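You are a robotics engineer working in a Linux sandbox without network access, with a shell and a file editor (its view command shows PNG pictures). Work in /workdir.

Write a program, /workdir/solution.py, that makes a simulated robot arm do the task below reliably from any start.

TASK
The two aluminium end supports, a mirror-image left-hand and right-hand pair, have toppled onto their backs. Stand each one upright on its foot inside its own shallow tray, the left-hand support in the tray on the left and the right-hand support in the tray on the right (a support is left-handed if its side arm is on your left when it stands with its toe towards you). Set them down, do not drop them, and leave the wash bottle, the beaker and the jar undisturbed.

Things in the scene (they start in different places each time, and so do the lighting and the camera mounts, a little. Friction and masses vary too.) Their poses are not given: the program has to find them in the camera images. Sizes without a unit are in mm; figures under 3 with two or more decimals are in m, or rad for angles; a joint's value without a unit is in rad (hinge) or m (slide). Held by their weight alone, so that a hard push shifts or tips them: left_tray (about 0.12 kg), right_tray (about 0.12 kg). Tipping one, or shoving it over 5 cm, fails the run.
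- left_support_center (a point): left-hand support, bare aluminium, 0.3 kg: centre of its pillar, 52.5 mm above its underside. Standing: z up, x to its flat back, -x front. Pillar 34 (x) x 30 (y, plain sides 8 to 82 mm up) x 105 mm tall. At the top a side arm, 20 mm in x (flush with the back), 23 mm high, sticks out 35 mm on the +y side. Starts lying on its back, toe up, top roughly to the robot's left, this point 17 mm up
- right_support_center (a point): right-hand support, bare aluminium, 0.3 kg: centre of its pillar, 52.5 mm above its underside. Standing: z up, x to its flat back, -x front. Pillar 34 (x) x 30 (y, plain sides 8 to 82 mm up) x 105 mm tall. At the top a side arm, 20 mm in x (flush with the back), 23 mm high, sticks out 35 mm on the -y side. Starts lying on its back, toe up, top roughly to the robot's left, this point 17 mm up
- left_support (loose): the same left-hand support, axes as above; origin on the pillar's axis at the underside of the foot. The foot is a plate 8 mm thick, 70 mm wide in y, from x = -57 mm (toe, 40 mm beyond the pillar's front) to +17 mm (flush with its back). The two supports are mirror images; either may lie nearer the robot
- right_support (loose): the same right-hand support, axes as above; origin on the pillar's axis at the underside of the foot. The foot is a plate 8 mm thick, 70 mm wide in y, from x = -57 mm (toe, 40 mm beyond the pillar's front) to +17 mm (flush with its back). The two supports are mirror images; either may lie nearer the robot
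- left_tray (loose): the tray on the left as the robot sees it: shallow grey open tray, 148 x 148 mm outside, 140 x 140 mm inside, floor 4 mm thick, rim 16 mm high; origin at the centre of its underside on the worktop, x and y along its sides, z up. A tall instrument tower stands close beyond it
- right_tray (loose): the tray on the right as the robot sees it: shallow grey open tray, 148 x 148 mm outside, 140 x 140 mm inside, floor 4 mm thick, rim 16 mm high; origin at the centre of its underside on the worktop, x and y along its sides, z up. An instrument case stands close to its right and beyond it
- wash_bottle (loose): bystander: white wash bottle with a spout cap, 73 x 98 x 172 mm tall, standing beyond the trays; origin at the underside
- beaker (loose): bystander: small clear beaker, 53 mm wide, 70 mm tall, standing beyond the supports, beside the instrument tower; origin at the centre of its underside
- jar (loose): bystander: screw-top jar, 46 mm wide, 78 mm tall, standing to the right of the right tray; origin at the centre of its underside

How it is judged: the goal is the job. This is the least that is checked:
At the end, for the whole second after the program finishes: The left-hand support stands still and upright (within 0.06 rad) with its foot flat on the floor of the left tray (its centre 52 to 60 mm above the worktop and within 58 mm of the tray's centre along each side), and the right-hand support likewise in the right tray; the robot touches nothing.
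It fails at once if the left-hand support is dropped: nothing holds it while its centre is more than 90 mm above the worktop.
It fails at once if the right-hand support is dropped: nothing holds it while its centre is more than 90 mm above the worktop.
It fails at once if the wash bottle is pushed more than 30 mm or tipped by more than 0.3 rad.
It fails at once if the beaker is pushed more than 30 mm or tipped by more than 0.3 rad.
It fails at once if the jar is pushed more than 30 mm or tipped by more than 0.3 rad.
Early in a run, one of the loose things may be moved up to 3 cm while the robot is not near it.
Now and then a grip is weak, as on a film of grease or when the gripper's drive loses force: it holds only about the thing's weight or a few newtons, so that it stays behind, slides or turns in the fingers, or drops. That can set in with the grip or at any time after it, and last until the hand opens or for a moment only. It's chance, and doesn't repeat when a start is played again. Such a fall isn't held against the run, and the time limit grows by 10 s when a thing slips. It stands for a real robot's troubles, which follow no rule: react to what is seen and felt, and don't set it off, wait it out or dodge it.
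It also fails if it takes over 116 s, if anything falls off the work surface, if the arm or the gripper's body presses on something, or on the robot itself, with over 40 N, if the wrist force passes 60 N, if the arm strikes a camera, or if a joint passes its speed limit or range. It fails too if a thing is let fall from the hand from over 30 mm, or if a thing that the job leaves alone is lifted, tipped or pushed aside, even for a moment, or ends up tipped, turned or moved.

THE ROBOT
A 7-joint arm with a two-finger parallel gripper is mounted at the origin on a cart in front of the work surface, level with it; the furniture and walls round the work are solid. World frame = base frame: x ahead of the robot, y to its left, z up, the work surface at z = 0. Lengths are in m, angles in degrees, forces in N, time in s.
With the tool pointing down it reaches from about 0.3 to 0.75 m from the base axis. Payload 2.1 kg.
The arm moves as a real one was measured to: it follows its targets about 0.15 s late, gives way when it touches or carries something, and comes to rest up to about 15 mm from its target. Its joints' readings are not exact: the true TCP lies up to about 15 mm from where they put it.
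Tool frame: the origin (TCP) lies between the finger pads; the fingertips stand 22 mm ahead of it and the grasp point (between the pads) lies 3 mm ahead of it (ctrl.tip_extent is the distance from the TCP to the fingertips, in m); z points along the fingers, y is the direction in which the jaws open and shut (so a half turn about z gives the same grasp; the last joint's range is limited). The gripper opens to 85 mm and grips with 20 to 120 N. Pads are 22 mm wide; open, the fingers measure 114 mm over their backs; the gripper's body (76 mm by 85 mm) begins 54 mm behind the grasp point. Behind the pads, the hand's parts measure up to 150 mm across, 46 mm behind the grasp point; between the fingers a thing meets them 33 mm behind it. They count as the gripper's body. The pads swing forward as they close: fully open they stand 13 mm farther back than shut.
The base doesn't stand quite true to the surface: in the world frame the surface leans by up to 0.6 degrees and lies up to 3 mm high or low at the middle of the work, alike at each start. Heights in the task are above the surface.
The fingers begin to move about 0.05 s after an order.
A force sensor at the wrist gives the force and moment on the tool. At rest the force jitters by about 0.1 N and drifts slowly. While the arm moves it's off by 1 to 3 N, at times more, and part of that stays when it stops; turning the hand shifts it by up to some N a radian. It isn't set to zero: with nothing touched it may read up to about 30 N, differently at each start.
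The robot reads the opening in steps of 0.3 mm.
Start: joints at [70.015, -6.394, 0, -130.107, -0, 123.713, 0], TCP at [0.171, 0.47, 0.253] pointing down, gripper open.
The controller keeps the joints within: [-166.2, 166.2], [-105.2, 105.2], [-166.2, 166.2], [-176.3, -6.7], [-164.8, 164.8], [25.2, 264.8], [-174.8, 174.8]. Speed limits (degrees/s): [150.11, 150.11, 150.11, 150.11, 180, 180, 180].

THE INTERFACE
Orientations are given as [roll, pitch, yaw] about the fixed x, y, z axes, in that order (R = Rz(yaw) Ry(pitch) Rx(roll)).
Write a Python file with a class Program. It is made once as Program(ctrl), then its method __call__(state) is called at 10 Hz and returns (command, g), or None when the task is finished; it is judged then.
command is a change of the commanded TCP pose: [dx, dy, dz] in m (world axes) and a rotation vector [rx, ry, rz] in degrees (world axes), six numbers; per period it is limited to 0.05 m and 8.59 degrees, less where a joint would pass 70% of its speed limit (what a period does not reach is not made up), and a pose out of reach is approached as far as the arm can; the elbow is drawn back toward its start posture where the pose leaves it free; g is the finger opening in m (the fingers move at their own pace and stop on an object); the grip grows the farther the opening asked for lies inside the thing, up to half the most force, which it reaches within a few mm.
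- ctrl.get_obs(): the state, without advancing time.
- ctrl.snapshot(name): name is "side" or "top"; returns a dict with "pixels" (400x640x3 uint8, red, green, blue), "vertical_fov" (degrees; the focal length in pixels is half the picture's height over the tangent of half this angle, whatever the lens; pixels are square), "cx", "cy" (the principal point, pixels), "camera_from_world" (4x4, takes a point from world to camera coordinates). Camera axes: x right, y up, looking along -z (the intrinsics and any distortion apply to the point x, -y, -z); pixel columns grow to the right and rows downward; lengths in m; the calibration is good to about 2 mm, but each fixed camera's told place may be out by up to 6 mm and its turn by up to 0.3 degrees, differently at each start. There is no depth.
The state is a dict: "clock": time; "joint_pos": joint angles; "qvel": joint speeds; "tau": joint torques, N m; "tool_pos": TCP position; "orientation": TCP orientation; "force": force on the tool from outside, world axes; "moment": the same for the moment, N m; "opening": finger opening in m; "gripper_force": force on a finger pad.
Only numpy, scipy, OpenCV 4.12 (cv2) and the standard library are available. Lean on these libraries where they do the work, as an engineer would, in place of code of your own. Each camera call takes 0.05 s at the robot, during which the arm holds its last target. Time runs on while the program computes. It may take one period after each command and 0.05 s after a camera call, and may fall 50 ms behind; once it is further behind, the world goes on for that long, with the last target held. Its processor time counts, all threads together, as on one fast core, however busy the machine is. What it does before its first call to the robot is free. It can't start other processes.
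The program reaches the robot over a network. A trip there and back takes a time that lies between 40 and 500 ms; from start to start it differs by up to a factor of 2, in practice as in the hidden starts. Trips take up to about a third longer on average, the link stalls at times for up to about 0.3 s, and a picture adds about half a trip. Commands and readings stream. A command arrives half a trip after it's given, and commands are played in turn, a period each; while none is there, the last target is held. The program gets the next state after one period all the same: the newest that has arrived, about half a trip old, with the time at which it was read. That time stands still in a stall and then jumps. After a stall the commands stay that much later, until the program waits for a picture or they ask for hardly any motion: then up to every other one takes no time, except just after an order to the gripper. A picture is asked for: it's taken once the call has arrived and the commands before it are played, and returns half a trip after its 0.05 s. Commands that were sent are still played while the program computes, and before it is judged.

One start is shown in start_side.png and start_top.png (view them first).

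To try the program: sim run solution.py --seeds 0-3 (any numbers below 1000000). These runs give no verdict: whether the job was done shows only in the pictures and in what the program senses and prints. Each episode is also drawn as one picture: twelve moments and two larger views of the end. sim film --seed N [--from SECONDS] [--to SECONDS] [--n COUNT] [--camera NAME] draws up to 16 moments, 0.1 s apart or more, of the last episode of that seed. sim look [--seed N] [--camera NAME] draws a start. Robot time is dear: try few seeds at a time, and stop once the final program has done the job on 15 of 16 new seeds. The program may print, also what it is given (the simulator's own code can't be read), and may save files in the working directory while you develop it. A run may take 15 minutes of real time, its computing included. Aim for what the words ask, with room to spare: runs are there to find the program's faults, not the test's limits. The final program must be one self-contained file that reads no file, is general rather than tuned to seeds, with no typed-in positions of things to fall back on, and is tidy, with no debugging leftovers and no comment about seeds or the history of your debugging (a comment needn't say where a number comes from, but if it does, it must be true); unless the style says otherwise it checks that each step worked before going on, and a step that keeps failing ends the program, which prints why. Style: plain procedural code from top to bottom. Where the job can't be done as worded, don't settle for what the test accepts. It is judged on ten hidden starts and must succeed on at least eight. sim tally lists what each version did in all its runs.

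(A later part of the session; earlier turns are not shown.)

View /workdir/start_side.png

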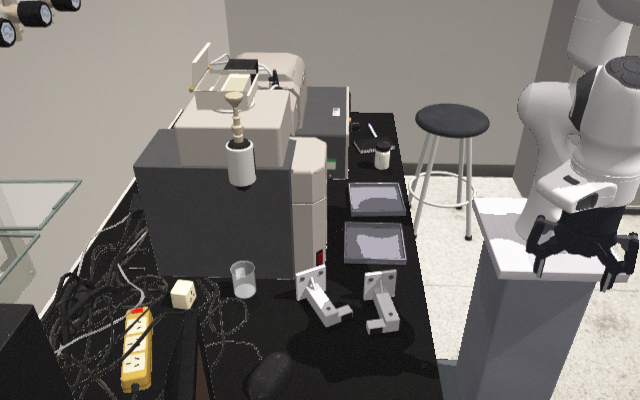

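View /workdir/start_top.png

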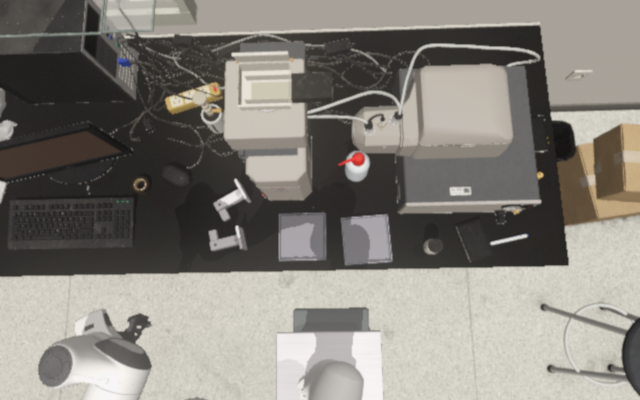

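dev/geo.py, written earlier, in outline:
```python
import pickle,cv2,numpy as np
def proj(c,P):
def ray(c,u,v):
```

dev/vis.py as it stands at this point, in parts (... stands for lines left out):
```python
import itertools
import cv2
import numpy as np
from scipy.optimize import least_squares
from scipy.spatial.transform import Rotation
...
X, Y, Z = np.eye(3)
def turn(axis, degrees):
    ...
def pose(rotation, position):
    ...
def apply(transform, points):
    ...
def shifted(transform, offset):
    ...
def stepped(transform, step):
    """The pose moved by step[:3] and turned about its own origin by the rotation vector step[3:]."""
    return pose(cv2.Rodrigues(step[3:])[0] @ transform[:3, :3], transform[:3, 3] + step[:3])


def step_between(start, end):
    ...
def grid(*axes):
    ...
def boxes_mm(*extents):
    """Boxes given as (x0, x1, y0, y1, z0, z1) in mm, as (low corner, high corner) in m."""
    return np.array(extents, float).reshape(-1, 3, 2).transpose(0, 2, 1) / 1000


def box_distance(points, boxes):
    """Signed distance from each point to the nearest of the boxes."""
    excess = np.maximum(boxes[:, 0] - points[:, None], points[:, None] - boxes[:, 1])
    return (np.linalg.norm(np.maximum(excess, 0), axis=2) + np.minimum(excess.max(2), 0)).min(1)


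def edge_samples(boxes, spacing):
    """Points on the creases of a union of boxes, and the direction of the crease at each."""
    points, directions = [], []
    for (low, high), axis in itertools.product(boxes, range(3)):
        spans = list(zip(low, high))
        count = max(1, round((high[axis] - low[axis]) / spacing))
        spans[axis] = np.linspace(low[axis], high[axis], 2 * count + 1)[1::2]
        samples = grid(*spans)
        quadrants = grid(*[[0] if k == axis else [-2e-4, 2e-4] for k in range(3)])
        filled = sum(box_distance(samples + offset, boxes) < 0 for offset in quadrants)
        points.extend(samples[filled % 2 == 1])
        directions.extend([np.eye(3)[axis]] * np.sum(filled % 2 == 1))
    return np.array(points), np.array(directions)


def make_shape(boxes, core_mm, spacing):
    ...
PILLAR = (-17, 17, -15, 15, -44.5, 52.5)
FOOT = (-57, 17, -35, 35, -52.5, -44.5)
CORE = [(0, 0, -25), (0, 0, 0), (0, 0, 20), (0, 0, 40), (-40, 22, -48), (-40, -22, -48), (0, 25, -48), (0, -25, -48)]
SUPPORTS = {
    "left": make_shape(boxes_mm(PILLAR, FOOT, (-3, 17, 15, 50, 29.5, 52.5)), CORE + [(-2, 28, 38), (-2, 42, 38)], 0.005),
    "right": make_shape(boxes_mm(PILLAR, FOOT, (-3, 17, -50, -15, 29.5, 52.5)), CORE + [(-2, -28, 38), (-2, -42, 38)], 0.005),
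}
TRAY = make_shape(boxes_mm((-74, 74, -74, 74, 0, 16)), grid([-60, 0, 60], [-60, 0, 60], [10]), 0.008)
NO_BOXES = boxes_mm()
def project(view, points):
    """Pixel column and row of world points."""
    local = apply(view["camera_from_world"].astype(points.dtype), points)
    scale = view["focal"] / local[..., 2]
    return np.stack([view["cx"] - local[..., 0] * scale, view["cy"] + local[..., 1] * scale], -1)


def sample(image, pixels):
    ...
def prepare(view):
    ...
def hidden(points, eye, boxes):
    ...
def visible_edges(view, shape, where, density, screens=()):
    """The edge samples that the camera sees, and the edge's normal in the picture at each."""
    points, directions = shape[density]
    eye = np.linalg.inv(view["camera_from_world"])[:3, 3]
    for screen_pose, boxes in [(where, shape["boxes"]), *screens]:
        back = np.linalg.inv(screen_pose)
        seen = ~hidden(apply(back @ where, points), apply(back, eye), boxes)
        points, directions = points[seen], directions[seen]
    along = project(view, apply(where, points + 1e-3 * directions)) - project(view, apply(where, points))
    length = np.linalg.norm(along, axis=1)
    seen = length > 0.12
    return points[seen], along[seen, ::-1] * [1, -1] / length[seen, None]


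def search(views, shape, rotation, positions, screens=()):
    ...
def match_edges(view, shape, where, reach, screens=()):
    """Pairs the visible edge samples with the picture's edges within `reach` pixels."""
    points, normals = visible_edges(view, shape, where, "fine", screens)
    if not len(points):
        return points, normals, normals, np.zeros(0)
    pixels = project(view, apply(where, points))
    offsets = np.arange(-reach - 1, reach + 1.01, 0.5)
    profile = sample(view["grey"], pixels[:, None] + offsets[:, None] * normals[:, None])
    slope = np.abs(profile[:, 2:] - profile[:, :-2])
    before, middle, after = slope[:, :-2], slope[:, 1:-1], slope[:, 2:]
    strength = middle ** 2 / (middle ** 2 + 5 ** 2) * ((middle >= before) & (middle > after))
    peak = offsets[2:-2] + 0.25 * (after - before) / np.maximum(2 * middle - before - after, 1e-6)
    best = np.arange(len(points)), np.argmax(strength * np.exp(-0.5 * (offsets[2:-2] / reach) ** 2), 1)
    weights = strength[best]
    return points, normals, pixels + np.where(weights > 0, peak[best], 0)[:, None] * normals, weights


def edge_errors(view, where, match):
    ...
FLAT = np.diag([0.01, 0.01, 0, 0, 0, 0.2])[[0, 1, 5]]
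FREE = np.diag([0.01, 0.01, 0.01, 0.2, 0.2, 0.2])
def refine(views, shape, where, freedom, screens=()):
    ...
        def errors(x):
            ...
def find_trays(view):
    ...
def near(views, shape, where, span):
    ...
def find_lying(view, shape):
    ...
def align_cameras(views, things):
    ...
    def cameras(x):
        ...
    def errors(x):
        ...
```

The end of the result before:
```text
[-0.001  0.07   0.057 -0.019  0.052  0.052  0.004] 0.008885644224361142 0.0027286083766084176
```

```bash
cd /workdir; cat > solution.py <<'E'
"""Stands two toppled end supports upright, each in its own tray.

Supports and trays are found by fitting box models to the edges in both pictures. A support is
gripped across its pillar with the hand slanted, so that a quarter turn stands it up with the hand
still clear of the worktop. It is measured again in the hand and lowered until its foot is felt to
land. A support that slips away is looked for and picked up again as it then lies.

Poses are 4x4 matrices in m. A support's frame has its origin at the centre of the pillar.
Functions that move the robot are generators that yield one command per control period.
"""
import itertools

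import cv2
import numpy as np
from scipy.ndimage import maximum_filter1d, uniform_filter1d
from scipy.optimize import least_squares
from scipy.spatial.transform import Rotation

cv2.setNumThreads(1)

# ---------------------------------------------------------------- geometry

X, Y, Z = np.eye(3)


def turn(axis, degrees):
    return cv2.Rodrigues(np.radians(degrees) * axis)[0]


def pose(rotation, position):
    result = np.eye(4)
    result[:3, :3], result[:3, 3] = rotation, position
    return result


def apply(transform, points):
    return points @ transform[:3, :3].T + transform[:3, 3]


def shifted(transform, offset):
    return pose(transform[:3, :3], transform[:3, 3] + offset)


def raised_to(transform, height):
    return shifted(transform, max(0, height - transform[2, 3]) * Z)


def stepped(transform, step):
    """The pose moved by step[:3] and turned about its own origin by the rotation vector step[3:]."""
    return pose(cv2.Rodrigues(step[3:])[0] @ transform[:3, :3], transform[:3, 3] + step[:3])


def step_between(start, end):
    return np.r_[end[:3, 3] - start[:3, 3], Rotation.from_matrix(end[:3, :3] @ start[:3, :3].T).as_rotvec()]


def tilt(direction):
    """Degrees between a unit vector and straight up."""
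    return np.degrees(np.arccos(np.clip(direction[2], -1, 1)))


def grid(*axes):
    return np.stack(np.meshgrid(*axes, indexing="ij"), -1).reshape(-1, len(axes))


def boxes_mm(*extents):
    """Boxes given as (x0, x1, y0, y1, z0, z1) in mm, as (low corner, high corner) in m."""
    return np.array(extents, float).reshape(-1, 3, 2).transpose(0, 2, 1) / 1000


def box_distance(points, boxes):
    """Signed distance from each point to the nearest of the boxes."""
    excess = np.maximum(boxes[:, 0] - points[:, None], points[:, None] - boxes[:, 1])
    return (np.linalg.norm(np.maximum(excess, 0), axis=2) + np.minimum(excess.max(2), 0)).min(1)


def clearance(points, solids):
    """Least distance from the points to the solids, each a (pose, boxes) pair."""
    return min(box_distance(apply(np.linalg.inv(where), points), boxes).min() for where, boxes in solids)


def box_points(boxes):
    """Corners, edge middles and face middles of the boxes."""
    shares = grid([0, 0.5, 1], [0, 0.5, 1], [0, 0.5, 1])
    return (boxes[:, :1] + shares * (boxes[:, 1:] - boxes[:, :1])).reshape(-1, 3)


def edge_samples(boxes, spacing):
    """Points on the creases of a union of boxes, and the direction of the crease at each."""
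    points, directions = [], []
    for (low, high), axis in itertools.product(boxes, range(3)):
        spans = list(zip(low, high))
        count = max(1, round((high[axis] - low[axis]) / spacing))
        spans[axis] = np.linspace(low[axis], high[axis], 2 * count + 1)[1::2]
        samples = grid(*spans)
        quadrants = grid(*[[0] if k == axis else [-2e-4, 2e-4] for k in range(3)])
        crease = sum(box_distance(samples + offset, boxes) < 0 for offset in quadrants) % 2 == 1
        points.extend(samples[crease])
        directions.extend([np.eye(3)[axis]] * crease.sum())
    return np.array(points), np.array(directions)


def make_shape(boxes, core_mm, spacing):
    """A model to match in pictures; its core points look bright from any side."""
    return {"boxes": boxes, "core": np.array(core_mm) / 1000,
            "fine": edge_samples(boxes, spacing), "coarse": edge_samples(boxes, 2.5 * spacing)}


# ---------------------------------------------------------------- the things and the workplace

PILLAR = (-17, 17, -15, 15, -44.5, 52.5)
FOOT = (-57, 17, -35, 35, -52.5, -44.5)
CORE = [*grid([0], [0], [-25, 0, 20, 40]), *grid([-40, 0], [-24, 24], [-48])]
SHAPES = {
    "left support": make_shape(boxes_mm(PILLAR, FOOT, (-3, 17, 15, 50, 29.5, 52.5)),
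                               CORE + [(-2, 28, 36), (-2, 42, 36)], 0.005),
    "right support": make_shape(boxes_mm(PILLAR, FOOT, (-3, 17, -50, -15, 29.5, 52.5)),
                                CORE + [(-2, -28, 36), (-2, -42, 36)], 0.005),
}
TRAY = make_shape(boxes_mm((-74, 74, -74, 74, 0, 16)), grid([-50, 0, 50], [-50, 0, 50], [10]), 0.008)
TRAY_OF = {"left support": "left tray", "right support": "right tray"}
SHAPES.update({name: TRAY for name in TRAY_OF.values()})
TRAY_WALLS = boxes_mm((-74, -70, -74, 74, 0, 16), (70, 74, -74, 74, 0, 16),
                      (-74, 74, -74, -70, 0, 16), (-74, 74, 70, 74, 0, 16))
TRAY_FLOOR = 0.004
SOLE_CENTRE = np.array([-0.020, 0, -0.0525])
ON_BACK = turn(Y, 90)
# The ways a support can rest: on its back, its foot, its front, or either side with the arm up or down.
RESTS = [ON_BACK, np.eye(3), turn(Y, -112)] + [turn(X, angle) for angle in (-102, -80, 80, 102)]

# Space the arm keeps out of: the instrument tower, the instrument case, the back of the bench
# with the beaker and the wash bottle, and the strip right of the trays with the jar.
KEEP_OUT = (np.eye(4), boxes_mm((560, 700, 40, 185, 0, 295), (585, 700, 40, 208, 0, 295),
                                (620, 1000, 40, 228, 0, 400), (505, 1000, -700, -222, 0, 170),
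                                (705, 1000, -700, 1000, 0, 450), (575, 1000, -700, 40, 0, 260),
                                (350, 520, -700, -255, 0, 85)))
WORKTOP = (np.eye(4), boxes_mm((340, 1000, -700, 1000, -100, 0)))
TURNING_PLACE = np.array([0.455, 0.32, 0])  # open bench, away from its edge and from the tower
OUT_OF_VIEW = pose(turn(Z, -60) @ turn(X, 180), [0.24, 0.42, 0.25])


def lowest_point(name, where):
    return apply(where, box_points(SHAPES[name]["boxes"]))[:, 2].min()


def resting(name, rotation, position):
    """The pose in which a support, so turned, is above `position` and just reaches down to it."""
    return pose(rotation, position - lowest_point(name, pose(rotation, np.zeros(3))) * Z)


def obstacles(things, but=None):
    return [KEEP_OUT] + [(where, SHAPES[name]["boxes"] if name in TRAY_OF else TRAY_WALLS)
                         for name, where in things.items() if name != but]


def rim_margin(name, where, tray):
    """Room between the support's foot and the inside of the tray's rim, seen from above."""
    foot = apply(np.linalg.inv(tray) @ where, box_points(SHAPES[name]["boxes"][1:2]))
    return 0.070 - np.abs(foot[:, :2]).max()


def stands_in_tray(things, name):
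    where = things[name]
    return tilt(where[:3, 2]) < 5 and rim_margin(name, where, things[TRAY_OF[name]]) > -0.002


# ---------------------------------------------------------------- the arm

LINKS = [pose(turn(X, twist), length * X) @ pose(np.eye(3), offset * Z) for length, offset, twist in
         [(0, 0.333, 0), (0, 0, -90), (0, 0.316, 90), (0.0825, 0, 90), (-0.0825, 0.384, -90),
          (0, 0, 90), (0.088, 0.2584, 90)]]
START_JOINTS = np.array([70.015, -6.394, 0, -130.107, 0, 123.713, 0])
JOINT_LOW = np.array([-166.2, -105.2, -166.2, -176.3, -164.8, 25.2, -174.8])
JOINT_HIGH = np.array([166.2, 105.2, 166.2, -35, 164.8, 264.8, 174.8])  # the elbow stays bent
JOINT_SPEED = np.array([150, 150, 150, 150, 180, 180, 180])
ELBOW_PULL = 0.05 * np.array([0, 1, 1, 1, 1, 1, 0])  # per period, towards the start posture
LINK_BOXES = {2: boxes_mm((-65, 150, -105, 105, -300, 70)),
              4: boxes_mm((-60, 60, -60, 65, -400, -180), (-55, 55, -30, 125, -180, 55)),
              5: boxes_mm((-50, 135, -55, 85, -50, 55))}
OPEN = 0.085
PERIOD = 0.1


def link_frames(joints):
    """The frames of the seven links; the last is the tool's."""
    return list(itertools.accumulate((link @ pose(turn(Z, angle), 0) for link, angle in zip(LINKS, joints)),
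                                     np.matmul))


def follow(joints, tools):
    """The joint angles with which the controller is expected to follow tool poses a period apart."""
    result = []
    for tool in tools:
        for pull in (ELBOW_PULL, 0):
            frames = np.array(link_frames(joints))
            axes = frames[:, :3, 2]
            jacobian = np.hstack([np.cross(axes, frames[-1, :3, 3] - frames[:, :3, 3]), axes]).T
            drift = pull * (START_JOINTS - joints)
            wanted = np.degrees(step_between(frames[-1], tool)) - jacobian @ drift
            joints = joints + drift + np.linalg.lstsq(jacobian, wanted, rcond=None)[0]
        result.append(joints)
    return np.array(result)


def hand_boxes(opening):
    """The two fingers, then their linkages, the body, the flange and the handle on the last link."""
    gap = 500 * opening
    tip = 22 - 13 * (opening / OPEN) ** 3
    span = 58 + 17 * opening / OPEN
    return boxes_mm((-11, 11, gap, gap + 15, tip - 40, tip), (-11, 11, -gap - 15, -gap, tip - 40, tip),
                    (-18, 18, gap, span, -95, tip - 45), (-18, 18, -span, -gap, -95, tip - 45),
                    (-38, 38, -43, 43, -150, -51), (-45, 45, -45, 45, -210, -150), (0, 85, 0, 85, -200, -155))


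def arm_solids(joints, opening):
    frames = link_frames(joints)
    return [(frames[k], boxes) for k, boxes in LINK_BOXES.items()] + [(frames[-1], hand_boxes(opening))]


# ---------------------------------------------------------------- fitting shapes to pictures

FREE = np.diag([0.01, 0.01, 0.01, 0.2, 0.2, 0.2])  # the ways a fit may move a pose, each by a likely amount
FLAT = FREE[[0, 1, 5]]
GOOD_FIT = 0.45


def project(view, points):
    """Pixel column and row of world points."""
    local = apply(view["camera_from_world"].astype(points.dtype), points)
    scale = view["focal"] / local[..., 2]
    return np.stack([view["cx"] - local[..., 0] * scale, view["cy"] + local[..., 1] * scale], -1)


def sample(image, pixels):
    if not pixels.size:
        return np.zeros(pixels.shape[:2])
    return cv2.remap(image, pixels.astype(np.float32), None, cv2.INTER_LINEAR)


def prepare(snapshot, camera_from_world=None):
    """Adds to a snapshot a map of what is brighter than the worktop, and of edges in eight directions."""
    view = dict(snapshot)
    if camera_from_world is not None:
        view["camera_from_world"] = camera_from_world
    view["focal"] = float(len(view["pixels"]) / 2 / np.tan(np.radians(view["vertical_fov"] / 2)))
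    grey = cv2.cvtColor(view["pixels"].astype(np.float32), cv2.COLOR_RGB2GRAY)
    view["grey"] = grey = cv2.GaussianBlur(grey, (0, 0), 0.7)
    bench = project(view, grid(np.linspace(0.36, 0.55, 20), np.linspace(-0.25, 0.5, 60), [0]))
    view["bright"] = np.clip((grey - float(np.percentile(sample(grey, bench[None]), 20)) - 15) / 25, 0, 1)
    slope, angle = cv2.cartToPolar(cv2.Scharr(grey, -1, 1, 0) / 32, cv2.Scharr(grey, -1, 0, 1) / 32)
    view["edges"] = [cv2.GaussianBlur(edge_strength(slope) * cv2.pow(np.cos(angle - k * np.pi / 8), 8), (0, 0), 1)
                     for k in range(8)]
    return view


def edge_strength(slope):
    return slope ** 2 / (slope ** 2 + 4 ** 2)


def in_sight(view, points, solids):
    """Whether the camera's line of sight to each point misses all the solids."""
    eye = np.linalg.inv(view["camera_from_world"])[:3, 3]
    seen = np.ones(len(points), bool)
    for where, boxes in solids:
        back = np.linalg.inv(where)
        local = apply(back, points)[:, None]
        rays = apply(back, eye) - local + 1e-12
        first, second = (boxes[:, 0] + 2e-4 - local) / rays, (boxes[:, 1] - 2e-4 - local) / rays
        seen &= (np.maximum(np.minimum(first, second).max(2), 0) >= np.maximum(first, second).min(2)).all(1)
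    return seen


def visible_edges(view, shape, where, density, screens):
    """The edge samples that the camera sees, and the edge's normal in the picture at each."""
    points, directions = shape[density]
    along = project(view, apply(where, points + 1e-3 * directions)) - project(view, apply(where, points))
    length = np.linalg.norm(along, axis=1)
    seen = (length > 0.12) & in_sight(view, apply(where, points), [(where, shape["boxes"]), *screens])
    return points[seen], along[seen, ::-1] * [1, -1] / length[seen, None]


def darkness(views, shape, rotation, positions, screens):
    """For each position, the share of the shape's visible core points that look like bare worktop."""
    core = shape["core"] @ rotation.T
    values = []
    for view in views:
        seen = core[in_sight(view, core + positions.mean(0), screens)]
        values.append(1 - sample(view["bright"], project(view, positions[:, None] + seen)))
    values = np.hstack(values)
    return values.sum(1) / max(values.shape[1], 1)


def search(views, shape, rotation, positions, screens=()):
    """The score and pose at the position where the shape, so turned, best matches the pictures."""
    total, count = np.zeros(len(positions)), 5
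    for view in views:
        points, normals = visible_edges(view, shape, pose(rotation, positions.mean(0)), "coarse", screens)
        pixels = project(view, np.float32(positions)[:, None] + np.float32(points @ rotation.T))
        channels = np.round(np.arctan2(normals[:, 1], normals[:, 0]) * 8 / np.pi).astype(int) % 8
        for channel in set(channels):
            total += sample(view["edges"][channel], pixels[:, channels == channel]).sum(1)
        count += len(points)
    scores = total / count - 0.5 * darkness(views, shape, rotation, positions, screens)
    return scores.max(), pose(rotation, positions[scores.argmax()])


def match_edges(view, shape, where, reach, screens=()):
    """Pairs the visible edge samples with the picture's edges within `reach` pixels."""
    points, normals = visible_edges(view, shape, where, "fine", screens)
    pixels = project(view, apply(where, points))
    offsets = np.arange(-reach - 1, reach + 1.01, 0.5)
    profile = sample(view["grey"], pixels[:, None] + offsets[:, None] * normals[:, None])
    slope = np.abs(profile[:, 2:] - profile[:, :-2])
    before, middle, after = slope[:, :-2], slope[:, 1:-1], slope[:, 2:]
    strength = edge_strength(middle) * ((middle >= before) & (middle > after))
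    peaks = offsets[2:-2] + 0.25 * (after - before) / np.maximum(2 * middle - before - after, 1e-6)
    best = np.arange(len(points)), np.argmax(strength * np.exp(-0.5 * (offsets[2:-2] / reach) ** 2), 1)
    weights = strength[best]
    return points, normals, pixels + np.where(weights > 0, peaks[best], 0)[:, None] * normals, weights


def edge_errors(view, where, match):
    points, normals, targets, weights = match
    return weights * ((project(view, apply(where, points)) - targets) * normals).sum(1)


def refine(views, shape, where, freedom, screens=()):
    """Fits the pose to the pictures' edges. Gives a score, about the share that match, and the pose."""
    x = np.zeros(len(freedom))
    for reach in (4, 3, 2, 2):
        matches = [match_edges(view, shape, stepped(where, x @ freedom), reach, screens) for view in views]

        def errors(trial):
            moved = stepped(where, trial @ freedom)
            return np.concatenate([trial] + [edge_errors(view, moved, m) for view, m in zip(views, matches)])

        fit = least_squares(errors, x, loss="soft_l1", f_scale=0.15 * reach, max_nfev=5)
        x = fit.x
    where = stepped(where, x @ freedom)
    weights = np.concatenate([match[3] for match in matches])
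    misses = fit.fun[len(x):] / np.maximum(weights, 1e-6)
    score = np.sum(weights * np.exp(-0.5 * (misses / 0.8) ** 2)) / (len(weights) + 15)
    return score - 0.5 * darkness(views, shape, where[:3, :3], where[None, :3, 3], screens)[0], where


def ranked(fits):
    return sorted(fits, key=lambda fit: -fit[0])


def best_fit(views, shape, guesses, freedom, screens=(), keep=2):
    """Searches the guesses, each a rotation with positions, and refines the most promising."""
    found = ranked(search(views, shape, rotation, positions, screens)
                   for rotation, positions in guesses if len(positions))
    fits = [refine(views, shape, where, freedom, screens) for _, where in found[:keep]]
    return ranked(fits + [(-1, np.eye(4))])[0]


def fit_near(views, shape, where, freedom=FLAT, screens=()):
    """Finds a resting thing again, even if it has been nudged."""
    steps = np.arange(-0.036, 0.037, 0.003)
    positions = where[:3, 3] + grid(steps, steps, [0])
    guesses = [(turn(Z, yaw) @ where[:3, :3], positions) for yaw in range(-24, 25, 8)]
    return best_fit(views, shape, guesses, freedom, screens)


def bright_places(views, positions):
    for view in views:
        positions = positions[sample(view["bright"], project(view, positions[None]))[0] > 0.7]
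    return positions


def away_from(positions, where, distance):
    return positions[np.linalg.norm(positions[:, :2] - where[:2, 3], axis=1) > distance]


def find_trays(top):
    """Fits of the left and the right tray."""
    places = bright_places([top], grid(np.arange(0.37, 0.55, 0.006), np.arange(-0.25, 0.22, 0.006), [0]))
    fits = []
    for _ in range(2):
        fits.append(best_fit([top], TRAY, [(turn(Z, yaw), places) for yaw in range(-45, 45, 6)], FLAT))
        places = away_from(places, fits[-1][1], 0.13)
    return sorted(fits, key=lambda fit: -fit[1][1, 3])


def find_toppled_pair(top):
    """Fits of the left-hand and the right-hand support, both on their backs."""
    places = bright_places([top], grid(np.arange(0.35, 0.7, 0.004), np.arange(0.2, 0.5, 0.004), [0.017]))

    def fit(name, positions):
        guesses = [(turn(Z, yaw) @ ON_BACK, positions) for yaw in range(20, 180, 8)]
        return best_fit([top], SHAPES[name], guesses, FLAT)

    left, right = fit("left support", places), fit("right support", places)
    pairs = [[left, fit("right support", away_from(places, left[1], 0.06))],
             [fit("left support", away_from(places, right[1], 0.06)), right]]
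    return max(pairs, key=lambda pair: pair[0][0] + pair[1][0])


def find_fallen(views, things, name, screens):
    """Looks over the bench for a support that may rest in any way, also aslant on a tray's rim."""
    shape = SHAPES[name]
    other = next(things[key] for key in TRAY_OF if key != name)
    bench = away_from(grid(np.arange(0.35, 0.7, 0.007), np.arange(-0.27, 0.5, 0.007), [0.004]), other, 0.025)
    bench = bench[box_distance(bench, KEEP_OUT[1]) > 0.01]
    found = []
    for rest in RESTS:
        places = bright_places(views, bench + resting(name, rest, np.zeros(3))[:3, 3])
        strips = np.floor(places[:, 1] / 0.2)
        for strip, yaw in itertools.product(set(strips), range(0, 360, 15)):
            found.append(search(views, shape, turn(Z, yaw) @ rest, places[strips == strip]))
    found = ranked(found)
    for keep, angle, step in ((24, 10, 0.005), (10, 6, 0.003)):
        nudges = step * grid([-1, 0, 1], [-1, 0, 1], [-1, 0, 1, 2])
        wobbles = [turn(axis, angle) for axis in grid([-1.0, 0, 1], [-1, 0, 1], [-1, 0, 1])]
        found = ranked(ranked(search(views, shape, wobble @ where[:3, :3], where[:3, 3] + nudges)
                              for wobble in wobbles)[0] for _, where in found[:keep])
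    return ranked(refine(views, shape, where, FREE, screens) for _, where in found[:6])[0]


def fit_held(views, name, tool, grasp, screens):
    """Finds a support in the hand, even if it has slid or turned between the pads."""
    steps = np.arange(-0.02, 0.021, 0.005)
    offsets = grid(steps, steps, np.arange(-0.035, 0.016, 0.005))
    expected = tool @ np.linalg.inv(grasp)
    turned = [tool @ pose(turn(Y, angle), 0) @ np.linalg.inv(grasp) for angle in range(-88, 89, 8)]
    anyhow = best_fit(views, SHAPES[name], [(t[:3, :3], t[:3, 3] + offsets) for t in turned], FREE, screens)
    level = expected[:3, 3] + 0.8 * grid(steps, steps, [0])
    as_gripped = best_fit(views, SHAPES[name], [(expected[:3, :3], level)], FREE, screens)
    return anyhow if anyhow[0] > as_gripped[0] + 0.03 else as_gripped


def align_cameras(views, things):
    """Corrected camera poses, relative to the worktop, with which both cameras agree on the things."""
    matches = [[match_edges(view, SHAPES[name], fit_near([view], SHAPES[name], where)[1], 2)
                for name, where in things.items()] for view in views]
    camera_spread = np.array([0.003] * 3 + [np.radians(0.15)] * 3)
    worktop_spread = np.array([0, 0, 0.003, np.radians(0.3), np.radians(0.3), 0])

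    def cameras(x):
        worktop = stepped(np.eye(4), x[12:18] * worktop_spread)
        return [stepped(np.eye(4), step * camera_spread) @ view["camera_from_world"] @ worktop
                for view, step in zip(views, x[:12].reshape(2, 6))]

    def errors(x):
        places = [stepped(where, step @ FLAT) for where, step in zip(things.values(), x[18:].reshape(-1, 3))]
        return np.concatenate([x[:18]] + [0.4 * edge_errors({**view, "camera_from_world": camera}, where, match)
                                          for view, camera, row in zip(views, cameras(x), matches)
                                          for where, match in zip(places, row)])

    return cameras(least_squares(errors, np.zeros(18 + 3 * len(things)), max_nfev=8).x)


# ---------------------------------------------------------------- planning

SPEED = 0.25  # m/s
TURN_RATE = np.radians(55)
TRAVEL_HEIGHT = 0.17
HOVER = 0.032  # of a held support above the place where it is to be set down


def to_coordinates(tool):
    """Position, swing away from pointing down, and twist, whose range matches the last joint's."""
    axis = np.cross(-Z, tool[:3, 2])
    swing = axis * np.radians(tilt(-tool[:3, 2])) / max(np.linalg.norm(axis), 1e-9)
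    ahead = turn(Z, -20) @ cv2.Rodrigues(-swing)[0] @ tool[:3, 0]
    return np.r_[tool[:3, 3], swing[:2], np.arctan2(ahead[1], ahead[0])]


def from_coordinates(values):
    swing = cv2.Rodrigues(np.r_[values[3:5], 0])[0]
    return pose(swing @ turn(Z, 20 + np.degrees(values[5])) @ turn(X, 180), values[:3])


def resample(rows, periods):
    """Interpolates rows, which lie the given numbers of periods apart, at about every period."""
    times = np.r_[0, np.cumsum(periods)]
    ticks = np.linspace(0, times[-1], int(np.ceil(times[-1])) + 1)
    return np.stack([np.interp(ticks, times, column) for column in rows.T], 1)


def smooth_path(waypoints):
    """Tool coordinates, a period apart, through the waypoints with eased ends and rounded corners."""
    rows = np.array([to_coordinates(tool) for tool in waypoints])
    steps = np.diff(rows, axis=0)
    seconds = np.maximum(np.linalg.norm(steps[:, :3], axis=1) / SPEED,
                         np.linalg.norm(steps[:, 3:], axis=1) / TURN_RATE)
    rows = np.pad(resample(rows, seconds / PERIOD + 1e-3), ((2, 2), (0, 0)), mode="edge")
    return uniform_filter1d(rows, 5, axis=0, mode="nearest")


def rehearse(joints, waypoints, points, solids):
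    """The joints at the end of a path, or None if it nears a joint limit or an obstacle.

    `points` outline the hand and its load, in the tool frame.
    """
    tools = [from_coordinates(row) for row in smooth_path(waypoints)]
    angles = follow(joints, tools)
    if np.any(angles < np.minimum(JOINT_LOW + 6, joints - 2)) or np.any(angles > np.maximum(JOINT_HIGH - 6, joints + 2)):
        return None
    wrist = box_points(LINK_BOXES[5])
    swept = [apply(tool, points) for tool in tools[::-3]] + [apply(link_frames(q)[5], wrist) for q in angles[::-3]]
    return angles[-1] if clearance(np.vstack(swept), solids) > 0.003 else None


def grasp_options():
    """Tool poses in a support's frame, each with the width gripped and a cost that ranks them."""
    for side, slant, flip in itertools.product((-X, X, -Y, Y), (0, 45, 55, 62, 90), (1, -1)):
        across_sides = side[0] != 0
        forward = -(np.cos(np.radians(slant)) * Z + np.sin(np.radians(slant)) * side)
        jaws = flip * np.cross(Z, side)
        rotation = np.column_stack([np.cross(jaws, forward), jaws, forward])
        if slant:
            middle = (0.010 if across_sides else 0.006) * side - 0.005 * Z
            yield pose(rotation, middle), 0.030 if across_sides else 0.034, abs(slant - 55) / 25
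        if not across_sides:
            yield pose(rotation, (0.011 if slant else 0) * side + 0.035 * Z), 0.034, 1.0


def crowding(tool, solids):
    """A cost that grows as the open hand nears the solids or the worktop; infinite if it is too near."""
    boxes = hand_boxes(OPEN)
    room = min(clearance(apply(tool, box_points(boxes)), solids),
               clearance(apply(tool, box_points(boxes[2:])), [WORKTOP]))
    return np.inf if room < 0.004 else 100 * max(0, 0.03 - room)


def approach_path(tool):
    """The poses from which a grasp is approached: one above it that leaves it in view, then a near one."""
    near = shifted(tool, -0.045 * tool[:3, 2])
    return [shifted(near, 0.08 * Z), near]


def travel_path(start, end):
    """Waypoints for the empty hand, above the things and round the tower."""
    ends = [raised_to(start, TRAVEL_HEIGHT), raised_to(end, TRAVEL_HEIGHT)]
    step = step_between(start, end)
    if np.linalg.norm(step[:2]) < 0.06 and np.linalg.norm(step[3:]) < 0.6:
        return [end]
    middle = (to_coordinates(ends[0]) + 2 * to_coordinates(ends[1])) / 3
    middle[0] = min(middle[0], TURNING_PLACE[0])
    middle[:2] *= max(1, 0.42 / np.linalg.norm(middle[:2]))
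    return [ends[0], from_coordinates(middle), ends[1], end]


def turning_path(name, start, goal):
    """Support poses that lift it and, unless it is upright already, turn it over open bench."""
    lifted = shifted(start, 0.06 * Z)
    if tilt(start[:3, 2]) < 30:
        return [lifted, pose(goal[:3, :3], lifted[:3, 3])]
    return [lifted, pose(start[:3, :3], TURNING_PLACE + lifted[2, 3] * Z),
            resting(name, goal[:3, :3], TURNING_PLACE + 0.06 * Z)]


def carrying_path(things, name, start, end):
    """Support poses from start to end, as low as the other things allow."""
    outline = box_points(SHAPES[name]["boxes"])
    for height in np.arange(0.10, 0.23, 0.02):
        high = [raised_to(start, height), raised_to(end, height)]
        swept = [apply(stepped(high[0], share * step_between(*high)), outline) for share in np.linspace(0, 1, 20)]
        if clearance(np.vstack(swept), obstacles(things, name)[1:]) > 0.028:
            break
    return high + [end]


def tray_goals(things, name, grasp):
    """Upright poses in the middle of the tray, with costs.

    The hand best leans to the right and a little towards the robot: the arm is at ease there and
    both cameras see the support.
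    """
    centre = things[TRAY_OF[name]][:3, 3] + TRAY_FLOOR * Z
    for yaw in range(0, 360, 10):
        goal = pose(turn(Z, yaw), centre - turn(Z, yaw) @ SOLE_CENTRE)
        tool = goal @ grasp
        heading = turn(Z, -75) @ (tool[:3, 2] if tilt(-tool[:3, 2]) > 20 else -tool[:3, 0])
        off = abs(np.degrees(np.arctan2(heading[1], heading[0])))
        if off < 100 and tilt(-tool[:3, 2]) < 72:
            yield off / 40 + crowding(tool, obstacles(things, name)), goal


def bench_goals(things, name, grasp):
    """Poses on the open bench, top to the left, from which an awkwardly lying support can be regripped."""
    top = things[name][:3, 2]
    rotation = turn(Z, 110 - np.degrees(np.arctan2(top[1], top[0]))) @ things[name][:3, :3]
    goal = resting(name, rotation, TURNING_PLACE)
    yield 10 + crowding(goal @ grasp, obstacles(things, name)), goal


def plan_transfer(things, name, joints):
    """The best grasp, width gripped and goal pose whose whole motion is clear, or None."""
    start, solids = things[name], obstacles(things, name)
    options = []
    for grasp, width, cost in grasp_options():
        tool = start @ grasp
        fits = clearance(apply(tool, box_points(hand_boxes(OPEN))), [(start, SHAPES[name]["boxes"])]) > 0
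        if fits and tilt(-tool[:3, 2]) < 60 and abs(tool[2, 1]) < 0.45 and \
                clearance(apply(start, SHAPES[name]["fine"][0]), [(tool, hand_boxes(OPEN))]) > 0.004:
            cost += crowding(tool, solids) + 0.2 * abs(to_coordinates(tool)[5] + 1.2)
            if np.isfinite(cost):
                goals = itertools.chain(tray_goals(things, name, grasp), bench_goals(things, name, grasp))
                goals = sorted((goal for goal in goals if np.isfinite(goal[0])), key=lambda goal: goal[0])
                options += [(cost + extra, grasp, width, goal) for extra, goal in goals[:-1][:6:2] + goals[-1:]]
    here = link_frames(joints)[-1]
    for _, grasp, width, goal in sorted(options, key=lambda option: option[0]):
        above, near = approach_path(start @ grasp)
        at_grasp = rehearse(joints, [here, *travel_path(here, above), near, start @ grasp],
                            box_points(hand_boxes(OPEN)), solids)
        if at_grasp is None:
            continue
        route = [start] + turning_path(name, start, goal)
        route += carrying_path(things, name, route[-1], goal)
        if rehearse(at_grasp, [where @ grasp for where in route], box_points(hand_boxes(width)), solids) is not None:
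            return grasp, width, goal
    return None


# ---------------------------------------------------------------- moving and sensing

def tool_pose(robot):
    state = robot["state"]
    return pose(Rotation.from_euler("xyz", state["orientation"], degrees=True).as_matrix(), state["tool_pos"])


def report(robot, text):
    print(f"{robot['state']['clock']:5.1f} s: {text}")


def lost_grip(robot):
    return robot["fingers"] == 0 and robot["state"]["opening"] < 0.005


def command(robot, target):
    step = step_between(robot["target"], target)
    robot["target"] = target
    yield np.r_[step[:3], np.degrees(step[3:])], robot["fingers"]


def wait(robot, periods):
    for _ in range(periods):
        yield from command(robot, robot["target"])


def move(robot, waypoints):
    """Runs through the waypoints, slower where a joint would hurry; stops if the load is lost."""
    rows = smooth_path([robot["target"], *waypoints])
    angles = follow(robot["joints"], [from_coordinates(row) for row in rows])
    haste = (np.abs(np.diff(angles, axis=0)) / (0.55 * JOINT_SPEED * PERIOD)).max(1)
    robot["joints"] = angles[-1]
    for row in resample(rows, np.clip(maximum_filter1d(haste, 3), 1, 4))[1:]:
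        if lost_grip(robot):
            return
        yield from command(robot, from_coordinates(row))


def catch_up(robot):
    """Takes the pose at which the arm has come to rest as the start of the next motion."""
    robot["target"], robot["joints"] = tool_pose(robot), robot["state"]["joint_pos"]


def settle(robot):
    """Waits until the commands on their way are played and the arm is still."""
    yield from wait(robot, 5)
    for _ in range(15):
        if np.abs(robot["state"]["qvel"]).max() < 2:
            break
        yield from wait(robot, 1)


def work_fingers(robot, opening):
    """Opens or closes the hand and waits until the fingers have moved and stopped."""
    robot["fingers"] = opening
    readings = []
    for _ in range(25):
        yield from wait(robot, 1)
        state = robot["state"]
        if not readings or state["clock"] > readings[-1][0]:
            readings.append((state["clock"], state["opening"]))
        stopped = len(readings) > 1 and abs(readings[-1][1] - readings[-2][1]) < 0.0005
        if state["opening"] > OPEN - 0.006 if opening else stopped and state["opening"] < 0.06:
            return


def lower_until_contact(robot, expected, slack):
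    """Lowers the hand until it is held up; gives how far it went, or None if it met nothing.

    Contact is due within `slack` of the `expected` drop; sooner than that it takes a firmer push.
    """
    top, forces = robot["state"]["tool_pos"][2], []
    for _ in range(int((expected + slack + 0.025) / 0.002)):
        drop = top - robot["state"]["tool_pos"][2]
        forces.append(robot["state"]["force"][2])
        needed = 3 if drop > expected - slack else 7
        if min(forces[-2:]) - np.median(forces[:4]) > needed or lost_grip(robot):
            return drop
        yield from command(robot, shifted(robot["target"], -0.002 * Z))
    return None


def look(robot):
    """Both cameras' views with the arm at rest, and the arm's solids, which hide things from them."""
    yield from wait(robot, 3)
    snapshots = [robot["ctrl"].snapshot(camera) for camera in ("top", "side")]
    robot["state"] = robot["ctrl"].get_obs()
    catch_up(robot)
    views = [prepare(snapshot, camera) for snapshot, camera in zip(snapshots, robot["cameras"])]
    return views, arm_solids(robot["joints"], robot["state"]["opening"])


def screens_for(things, name, arm):
    return arm + [(things[other], SHAPES[other]["boxes"]) for other in TRAY_OF if other != name]


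def track(views, arm, things, name):
    """Updates a resting thing's pose; tells whether it was seen near where it last was."""
    freedom = FREE if name in TRAY_OF else FLAT
    score, where = fit_near(views, SHAPES[name], things[name], freedom, screens_for(things, name, arm))
    if score > GOOD_FIT:
        things[name] = where
    return score > GOOD_FIT


def inspect_load(robot, things, name, grasp):
    """Measures the held support and its tray; gives the grasp as it now is, or None if not seen."""
    views, arm = yield from look(robot)
    if lost_grip(robot):
        return None
    score, where = fit_held(views, name, robot["target"], grasp, screens_for(things, name, arm))
    if score < GOOD_FIT:
        return None
    things[name] = where
    track(views, arm, things, TRAY_OF[name])
    return np.linalg.inv(where) @ robot["target"]


# ---------------------------------------------------------------- the steps of the job

def survey(robot):
    """The poses of the trays and the supports at the start, or None; also aligns the cameras."""
    for _ in range(3):
        views = [prepare(robot["ctrl"].snapshot(camera)) for camera in ("top", "side")]
        fits = find_toppled_pair(views[0]) + find_trays(views[0])
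        things = {name: where for name, (_, where) in zip(SHAPES, fits)}
        if min(score for score, _ in fits) > GOOD_FIT:
            robot["cameras"] = align_cameras(views, things)
            views = [{**view, "camera_from_world": camera} for view, camera in zip(views, robot["cameras"])]
            fits = [fit_near(views, SHAPES[name], where) for name, where in things.items()]
            if min(score for score, _ in fits) > GOOD_FIT + 0.1:
                return {name: where for name, (_, where) in zip(SHAPES, fits)}
        yield from wait(robot, 5)
    return None


def relocate(robot, things, name):
    """Clears the view and looks for a support that is not where it should be; tells whether found."""
    yield from move(robot, travel_path(robot["target"], OUT_OF_VIEW))
    for _ in range(2):
        views, arm = yield from look(robot)
        score, where = find_fallen(views, things, name, screens_for(things, name, arm))
        if score > GOOD_FIT:
            things[name] = where
            for other in things:
                track(views, arm, things, other)
            return True
    return False


def reach_above(robot, things, name):
    """Plans a transfer and goes above the support. Gives the plan, or None and what went wrong."""
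    for _ in range(3):
        planned_for = things[name]
        plan = plan_transfer(things, name, robot["joints"])
        if plan is None:
            return None, "there is no clear way to grip it"
        yield from move(robot, travel_path(robot["target"], approach_path(planned_for @ plan[0])[0]))
        views, arm = yield from look(robot)
        seen = {other: track(views, arm, things, other) for other in things}
        if not seen[name]:
            return None, "it is not where it was"
        change = step_between(planned_for, things[name])
        if np.linalg.norm(change[:3]) < 0.01 and np.linalg.norm(change[3:]) < 0.15:
            return plan, None
    return None, "it keeps moving"


def grip(robot, things, name, grasp, width):
    """Closes the fingers on the pillar. Gives what went wrong, or None."""
    tool = things[name] @ grasp
    target = shifted(tool, robot["height_error"] * Z)
    near = approach_path(target)[1]
    open_tips, shut_tips = (apply(tool, box_points(hand_boxes(gap)[:2]))[:, 2].min() for gap in (OPEN, width))
    if shut_tips < 0.012 and not robot["height_felt"]:
        # The arm's height reading is too coarse for so low a grip, so it first feels for the worktop.
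        yield from move(robot, [near, shifted(tool, (0.022 - open_tips) * Z)])
        yield from settle(robot)
        gap = open_tips + tool_pose(robot)[2, 3] - tool[2, 3]
        drop = yield from lower_until_contact(robot, gap, 0.018)
        if drop is None or abs(gap - drop) > 0.02:
            return "the fingers did not find the worktop beside it"
        robot["height_error"], robot["height_felt"] = gap - drop, True
        target = shifted(tool, robot["height_error"] * Z)
        yield from move(robot, [shifted(target, 0.002 * Z)])
    else:
        yield from move(robot, [near, target])
    yield from settle(robot)
    miss = target[:3, 3] - tool_pose(robot)[:3, 3]
    if np.linalg.norm(miss[:2]) > 0.007 or abs(miss[2]) > 0.003:
        yield from move(robot, [shifted(robot["target"], np.clip(miss, -0.01, 0.01))])
    yield from work_fingers(robot, 0)
    if abs(robot["state"]["opening"] - width) > 0.004:
        return "the fingers did not close on its pillar"
    return None


def let_go(robot):
    """Opens the hand and backs away from whatever it held."""
    yield from work_fingers(robot, OPEN)
    above, near = approach_path(robot["target"])
    yield from move(robot, [shifted(tool, -0.02 * tool[:3, 2]) for tool in (near, above)])


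def set_down(robot, things, name, floor):
    """Lowers the held support until it lands; tells whether that was at the height of `floor`."""
    gap = lowest_point(name, things[name]) - floor
    drop = yield from lower_until_contact(robot, gap, 0.008)
    if drop is None:
        return False
    things[name] = shifted(things[name], -drop * Z)
    yield from command(robot, shifted(robot["target"], 0.005 * Z))
    return abs(gap - drop) < 0.008


def place_in_tray(robot, things, name, grasp):
    """Carries the held support to its tray, centres it by sight and sets it down.

    Gives what went wrong, or None.
    """
    for _ in range(5):
        grasp = yield from inspect_load(robot, things, name, grasp)
        if grasp is None:
            return "it slipped from the fingers"
        where = things[name]
        if tilt(where[:3, 2]) < 4 and rim_margin(name, where, things[TRAY_OF[name]]) > 0.01:
            if (yield from set_down(robot, things, name, TRAY_FLOOR)):
                return None
            yield from move(robot, [shifted(robot["target"], HOVER * Z)])
            continue
        cost, goal = min(tray_goals(things, name, grasp), key=lambda option: option[0], default=(np.inf, None))
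        if not np.isfinite(cost):
            return "it turned too far in the fingers"
        route = [shifted(goal, HOVER * Z)]
        if np.linalg.norm(step_between(where, goal)[:2]) > 0.05:
            route = carrying_path(things, name, where, route[0])
        yield from move(robot, [step @ grasp for step in route])
    return "it would not settle over its tray"


def transfer(robot, things, name):
    """One try at standing a support in its tray. Gives what went wrong, or None."""
    plan, trouble = yield from reach_above(robot, things, name)
    if trouble:
        return trouble
    grasp, width, goal = plan
    trouble = yield from grip(robot, things, name, grasp, width)
    if not trouble:
        held_as = np.linalg.inv(things[name]) @ robot["target"]
        yield from move(robot, [where @ held_as for where in turning_path(name, things[name], goal)])
        if stands_in_tray({**things, name: goal}, name):
            trouble = yield from place_in_tray(robot, things, name, grasp)
        else:
            yield from inspect_load(robot, things, name, grasp)
            trouble = "it has to be put down and gripped another way"
        if trouble and not lost_grip(robot):
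            drop = yield from lower_until_contact(robot, tool_pose(robot)[2, 3], 0)
            things[name] = shifted(things[name], -(drop or 0) * Z)
    yield from let_go(robot)
    return trouble


def job(robot):
    catch_up(robot)
    things = yield from survey(robot)
    if things is None:
        report(robot, "stopping: the supports and the trays were not all found")
        return
    tries = dict.fromkeys(TRAY_OF, 0)
    while to_do := [name for name in TRAY_OF if not stands_in_tray(things, name)]:
        name = min(to_do, key=lambda key: (tries[key] > 2, things[key][0, 3]))
        tries[name] += 1
        if tries[name] > 4:
            report(robot, f"stopping: four tries with the {name} failed")
            return
        trouble = yield from transfer(robot, things, name)
        report(robot, f"{name}: {trouble or 'set down'}")
        views, arm = yield from look(robot)
        for missing in [key for key in TRAY_OF if not track(views, arm, things, key)]:
            if not (yield from relocate(robot, things, missing)):
                report(robot, f"stopping: the {missing} is nowhere to be seen")
                return
    report(robot, "both supports are seen standing in their trays")


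class Program:
    def __init__(self, ctrl):
        self.robot = {"ctrl": ctrl, "fingers": OPEN, "height_error": 0.0, "height_felt": False}
        self.steps = job(self.robot)

    def __call__(self, state):
        self.robot["state"] = state
        return next(self.steps, None)
E
cat > dev/hook.py <<'E'

import pickle,time
np.set_printoptions(precision=1,suppress=True,linewidth=200)
LOG={'t':[],'looks':[]};RB={}
def _d(w): return '%s tilt %.1f yaw %.0f'%(w[:3,3]*1e3,tilt(w[:3,2]),np.degrees(np.arctan2(*w[1::-1,0 if w[2,2]>.7 else 2])))
def _c(): return '   [%.1f]'%RB['r']['state']['clock']
_fh=fit_held
def fit_held(v,n,t,g,s):
    r=_fh(v,n,t,g,s);print(_c(),'held %.2f'%r[0],_d(r[1]),'dev',step_between(t@np.linalg.inv(g),r[1])*[1e3,1e3,1e3,57,57,57],'q',RB['r']['joints'].round(),'gf %.0f'%RB['r']['state']['gripper_force']);return r
_fn=fit_near
def fit_near(v,sh,w,f=FLAT,s=()):
    r=_fn(v,sh,w,f,s)
    if len(v)>1 and (r[0]<.55 or np.linalg.norm((r[1]-w)[:3,3])>.004 and len(s)): print(_c(),'near %.2f'%r[0],'tray' if sh is TRAY else 'sup',_d(r[1]),'moved',(r[1]-w)[:3,3]*1e3)
    return r
_ff=find_fallen
def find_fallen(*a):
    r=_ff(*a);print(_c(),'fallen %.2f'%r[0],_d(r[1]));return r
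_pt=plan_transfer
def plan_transfer(th,n,j):
    t=time.process_time();r=_pt(th,n,j);RB['th']=th
    print(_c(),'plan',n,_d(th[n]),'%.2fs'%(time.process_time()-t),r and ('slant %.0f'%tilt(-r[0][:3,2]),r[1],_d(r[2])));return r
_lo=lower_until_contact
def lower_until_contact(r,e,s):
    d=yield from _lo(r,e,s);print(_c(),'lower exp %.1f got'%(e*1e3),d and round(d*1e3,1));return d
_lk=look
def look(r):
    v,a=yield from _lk(r)
    LOG['looks'].append((r['state'],[{k:x[k] for k in('pixels','cx','cy','vertical_fov','camera_from_world')} for x in v],dict(RB.get('th',{}))))
    _save();return v,a
def _save():
    if 'id' not in RB: RB['id']='log_%d.pkl'%int(abs(RB['r']['cameras'][0][0,3])*1e7);print(RB['id'])
    pickle.dump(LOG,open(RB['id'],'wb'))
_P=Program
class Program(_P):
    def __call__(s,st):
        RB['r']=s.robot;o=_P.__call__(s,st);LOG['t'].append((st,s.robot['target'],s.robot['fingers']))
        if o is None:
            _save();th=RB['th']
            for n in TRAY_OF: print('   END',n,_d(th[n]),'margin %.0f'%(1e3*rim_margin(n,th[n],th[TRAY_OF[n]])))
        return o
E
cat > dev/run.sh <<'E'
cd /workdir; cat solution.py dev/hook.py $2 > dev/logged.py; sim run dev/logged.py --seeds $1 | tee -a dev/all.txt; mkdir -p dev/logs; mv log_*.pkl dev/logs/ 2>/dev/null
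E
cat > dev/t2.py <<'E'
import sys;sys.path.insert(0,'.')
from solution import *
from geo import S
import time,pickle
np.set_printoptions(precision=3,suppress=True)
out=[]
for i,s in enumerate(S):
    class C: snapshot=staticmethod(lambda n:s[n])
    r={'ctrl':C,'target':np.eye(4),'fingers':0};t=time.process_time();g=survey(r)
    try:
        while 1: next(g)
    except StopIteration as e: th=e.value
    out.append((dict(th),r['cameras']))
    V=[prepare(s[n],c) for n,c in zip(('top','side'),r['cameras'])]
    print(i,round(time.process_time()-t,2),np.array([fit_near(V,SHAPES[n],th[n])[0] for n in th]),np.array([f[0] for f in find_toppled_pair(V[0])+find_trays(V[0])]));q=START_JOINTS
    for n in sorted(TRAY_OF,key=lambda n:th[n][0,3]):
        t=time.process_time();p=plan_transfer(th,n,q);t=time.process_time()-t
        if p is None: print('NONE');continue
        g,w,goal=p
        here=link_frames(q)[-1];a,ne=approach_path(th[n]@g);route=[th[n]]+turning_path(n,th[n],goal);route+=carrying_path(th,n,route[-1],goal)
        T1=[from_coordinates(x) for x in smooth_path([here,*travel_path(here,a),ne,th[n]@g])];T2=[from_coordinates(x) for x in smooth_path([x@g for x in route]+approach_path(goal@g)[::-1])]
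        Q=follow(q,T1+T2);q=Q[-1]
        cl=[clearance(np.vstack([apply(x,box_points(hand_boxes(o))) for x in T]),obstacles(th,n)) for T,o in((T1,OPEN),(T2,w))]
        print('  ',n,th[n][:2,3],'t %.2f slant %.0f yaw %.0f'%(t,tilt(-g[:3,2]),np.degrees(np.arctan2(goal[1,0],goal[0,0]))),'clear',np.array(cl),'h %.2f'%route[-2][2,3],'qmin',Q.min(0).round(),'qmax',Q.max(0).round(),'v %.2f'%(abs(np.diff(Q,axis=0))/JOINT_SPEED*10).max(),len(T1),len(T2));th[n]=goal
pickle.dump(out,open('dev/things.pkl','wb'))
E
OPENBLAS_NUM_THREADS=1 python3 dev/t2.py
```

```text
0 1.04 [0.782 0.748 0.825 0.803] [0.715 0.692 0.76  0.748]
   left support [0.43  0.299] t 0.15 slant 55 yaw 70 clear [0.066 0.038] h 0.10 qmin [ -23.   -6.  -15. -149.  -21.  104.    0.] qmax [  70.   35.   41. -107.  110.  174.  145.] v 1.16 41 41
   right support [0.59  0.342] t 0.27 slant 45 yaw 70 clear [0.023 0.04 ] h 0.20 qmin [-124.  -10.   -6. -159.  -54.   98. -105.] qmax [ 51.  53.  98. -80.  77. 191.  38.] v 1.30 57 62
1 0.97 [0.701 0.752 0.848 0.844] [0.689 0.726 0.772 0.785]
   right support [0.412 0.349] t 0.82 slant 45 yaw 60 clear [0.038 0.026] h 0.10 qmin [-124.   -6.  -16. -158.  -41.   98.  -88.] qmax [  70.   61.   85. -100.    3.  203.    0.] v 1.46 22 51
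   left support [0.564 0.302] t 0.45 slant 62 yaw 70 clear [0.017 0.041] h 0.10 qmin [-128.  -53.   86. -161.  -36.   90. -161.] qmax [ -75.   52.  152. -106.  121.  173.  -54.] v 0.91 31 45
2 1.04 [0.767 0.714 0.785 0.808] [0.742 0.616 0.719 0.728]
   left support [0.414 0.282] t 0.15 slant 55 yaw 70 clear [0.081 0.04 ] h 0.10 qmin [ -31.   -6.  -13. -149.  -24.  106.    0.] qmax [  70.   31.   51. -112.  110.  177.  146.] v 1.19 40 42
   right support [0.588 0.315] t 0.89 slant 45 yaw 80 clear [ 0.04  -0.011] h 0.20 qmin [ -48.  -11.    3. -153.  -60.   89.   37.] qmax [ 44.  54.  71. -77.  77. 171. 151.] v 1.03 31 62
3 0.88 [0.703 0.773 0.809 0.776] [0.635 0.761 0.753 0.734]
   right support [0.406 0.292] t 0.24 slant 45 yaw 50 clear [0.034 0.039] h 0.10 qmin [ -35.   -6.  -18. -155. -117.   98.  -34.] qmax [  70.   37.    2. -105.    0.  240.   35.] v 0.57 23 51
NONE
4 1.05 [0.759 0.722 0.837 0.83 ] [0.725 0.638 0.783 0.789]
   left support [0.416 0.3  ] t 0.14 slant 55 yaw 70 clear [0.072 0.046] h 0.10 qmin [ -30.   -6.  -13. -150.  -23.  105.    0.] qmax [  70.   33.   49. -110.  110.  176.  146.] v 1.18 40 42
   right support [0.587 0.342] t 0.23 slant 45 yaw 70 clear [0.025 0.042] h 0.20 qmin [-128.  -11.   -6. -157.  -45.   83. -132.] qmax [ 51.  63. 114. -55.  83. 186.  37.] v 1.13 54 61
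5 1.01 [0.761 0.699 0.848 0.819] [0.735 0.642 0.774 0.772]
   left support [0.424 0.328] t 0.15 slant 55 yaw 70 clear [0.06  0.051] h 0.10 qmin [ -23.   -6.  -15. -153.  -19.  101.    0.] qmax [  70.   38.   38. -102.  111.  174.  146.] v 1.18 41 41
   right support [0.577 0.287] t 0.18 slant 45 yaw 60 clear [0.028 0.038] h 0.20 qmin [-128.  -13.   -5. -162.  -45.   89.  -91.] qmax [ 48.  60.  95. -74.  75. 200.  36.] v 1.34 54 61
6 1.05 [0.776 0.734 0.839 0.814] [0.743 0.65  0.792 0.788]
   left support [0.416 0.302] t 0.16 slant 55 yaw 80 clear [0.104 0.054] h 0.10 qmin [ -23.   -6.  -13. -146.  -28.  109.    0.] qmax [  70.   31.   29. -115.   95.  168.  143.] v 0.92 39 43
   right support [0.608 0.324] t 0.58 slant 45 yaw 80 clear [0.026 0.001] h 0.20 qmin [ -35.  -11.   -3. -152.  -50.   86.   33.] qmax [ 49.  62.  42. -59.  82. 168. 145.] v 0.91 32 61
7 1.02 [0.715 0.713 0.813 0.806] [0.666 0.684 0.75  0.779]
   right support [0.406 0.338] t 0.20 slant 45 yaw 50 clear [0.069 0.045] h 0.10 qmin [ -23.   -6.  -67. -152. -112.  108.  -41.] qmax [  90.   41.    0. -114.    0.  245.   31.] v 1.93 24 52
NONE
8 1.06 [0.718 0.712 0.824 0.797] [0.686 0.599 0.749 0.731]
   left support [0.395 0.34 ] t 0.17 slant 55 yaw 80 clear [0.118 0.05 ] h 0.10 qmin [ -43.   -6.  -15. -145.  -35.  113.    0.] qmax [  70.   30.   56. -119.   91.  175.  140.] v 0.95 36 44
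   right support [0.6   0.301] t 0.32 slant 45 yaw 70 clear [0.026 0.036] h 0.20 qmin [-125.  -11.   -4. -158.  -49.   91. -116.] qmax [ 50.  56. 108. -72.  63. 190.  36.] v 1.24 54 62
9 1.04 [0.663 0.749 0.844 0.827] [0.644 0.732 0.766 0.758]
   right support [0.428 0.328] t 0.28 slant 45 yaw 40 clear [0.01  0.032] h 0.10 qmin [ -19.   -6.  -66. -156. -104.   94.  -35.] qmax [ 90.  43.   0. -95.   0. 244.  52.] v 1.10 23 50
NONE
10 1.08 [0.774 0.722 0.815 0.837] [0.738 0.712 0.765 0.785]
   left support [0.437 0.296] t 0.16 slant 55 yaw 70 clear [0.035 0.038] h 0.10 qmin [ -32.   -6.  -14. -149.  -23.  106.    0.] qmax [  70.   34.   52. -109.  110.  177.  143.] v 1.17 40 41
   right support [0.576 0.284] t 0.65 slant 45 yaw 60 clear [0.027 0.035] h 0.20 qmin [ -33.  -10.  -13. -156. -122.  104.  -46.] qmax [ 44.  44.  50. -98.  78. 245.  42.] v 0.50 58 62
11 1.06 [0.761 0.74  0.808 0.806] [0.761 0.659 0.753 0.76 ]
   left support [0.412 0.313] t 0.18 slant 55 yaw 70 clear [0.072 0.049] h 0.10 qmin [ -26.   -6.  -14. -150.  -20.  103.    0.] qmax [  70.   35.   41. -107.  111.  175.  147.] v 1.18 41 42
   right support [0.585 0.345] t 0.24 slant 45 yaw 70 clear [0.043 0.028] h 0.20 qmin [-125.  -11.   -2. -156.  -49.   77.   37.] qmax [ 48.  67. 114. -46.  87. 183. 153.] v 1.07 31 62
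```

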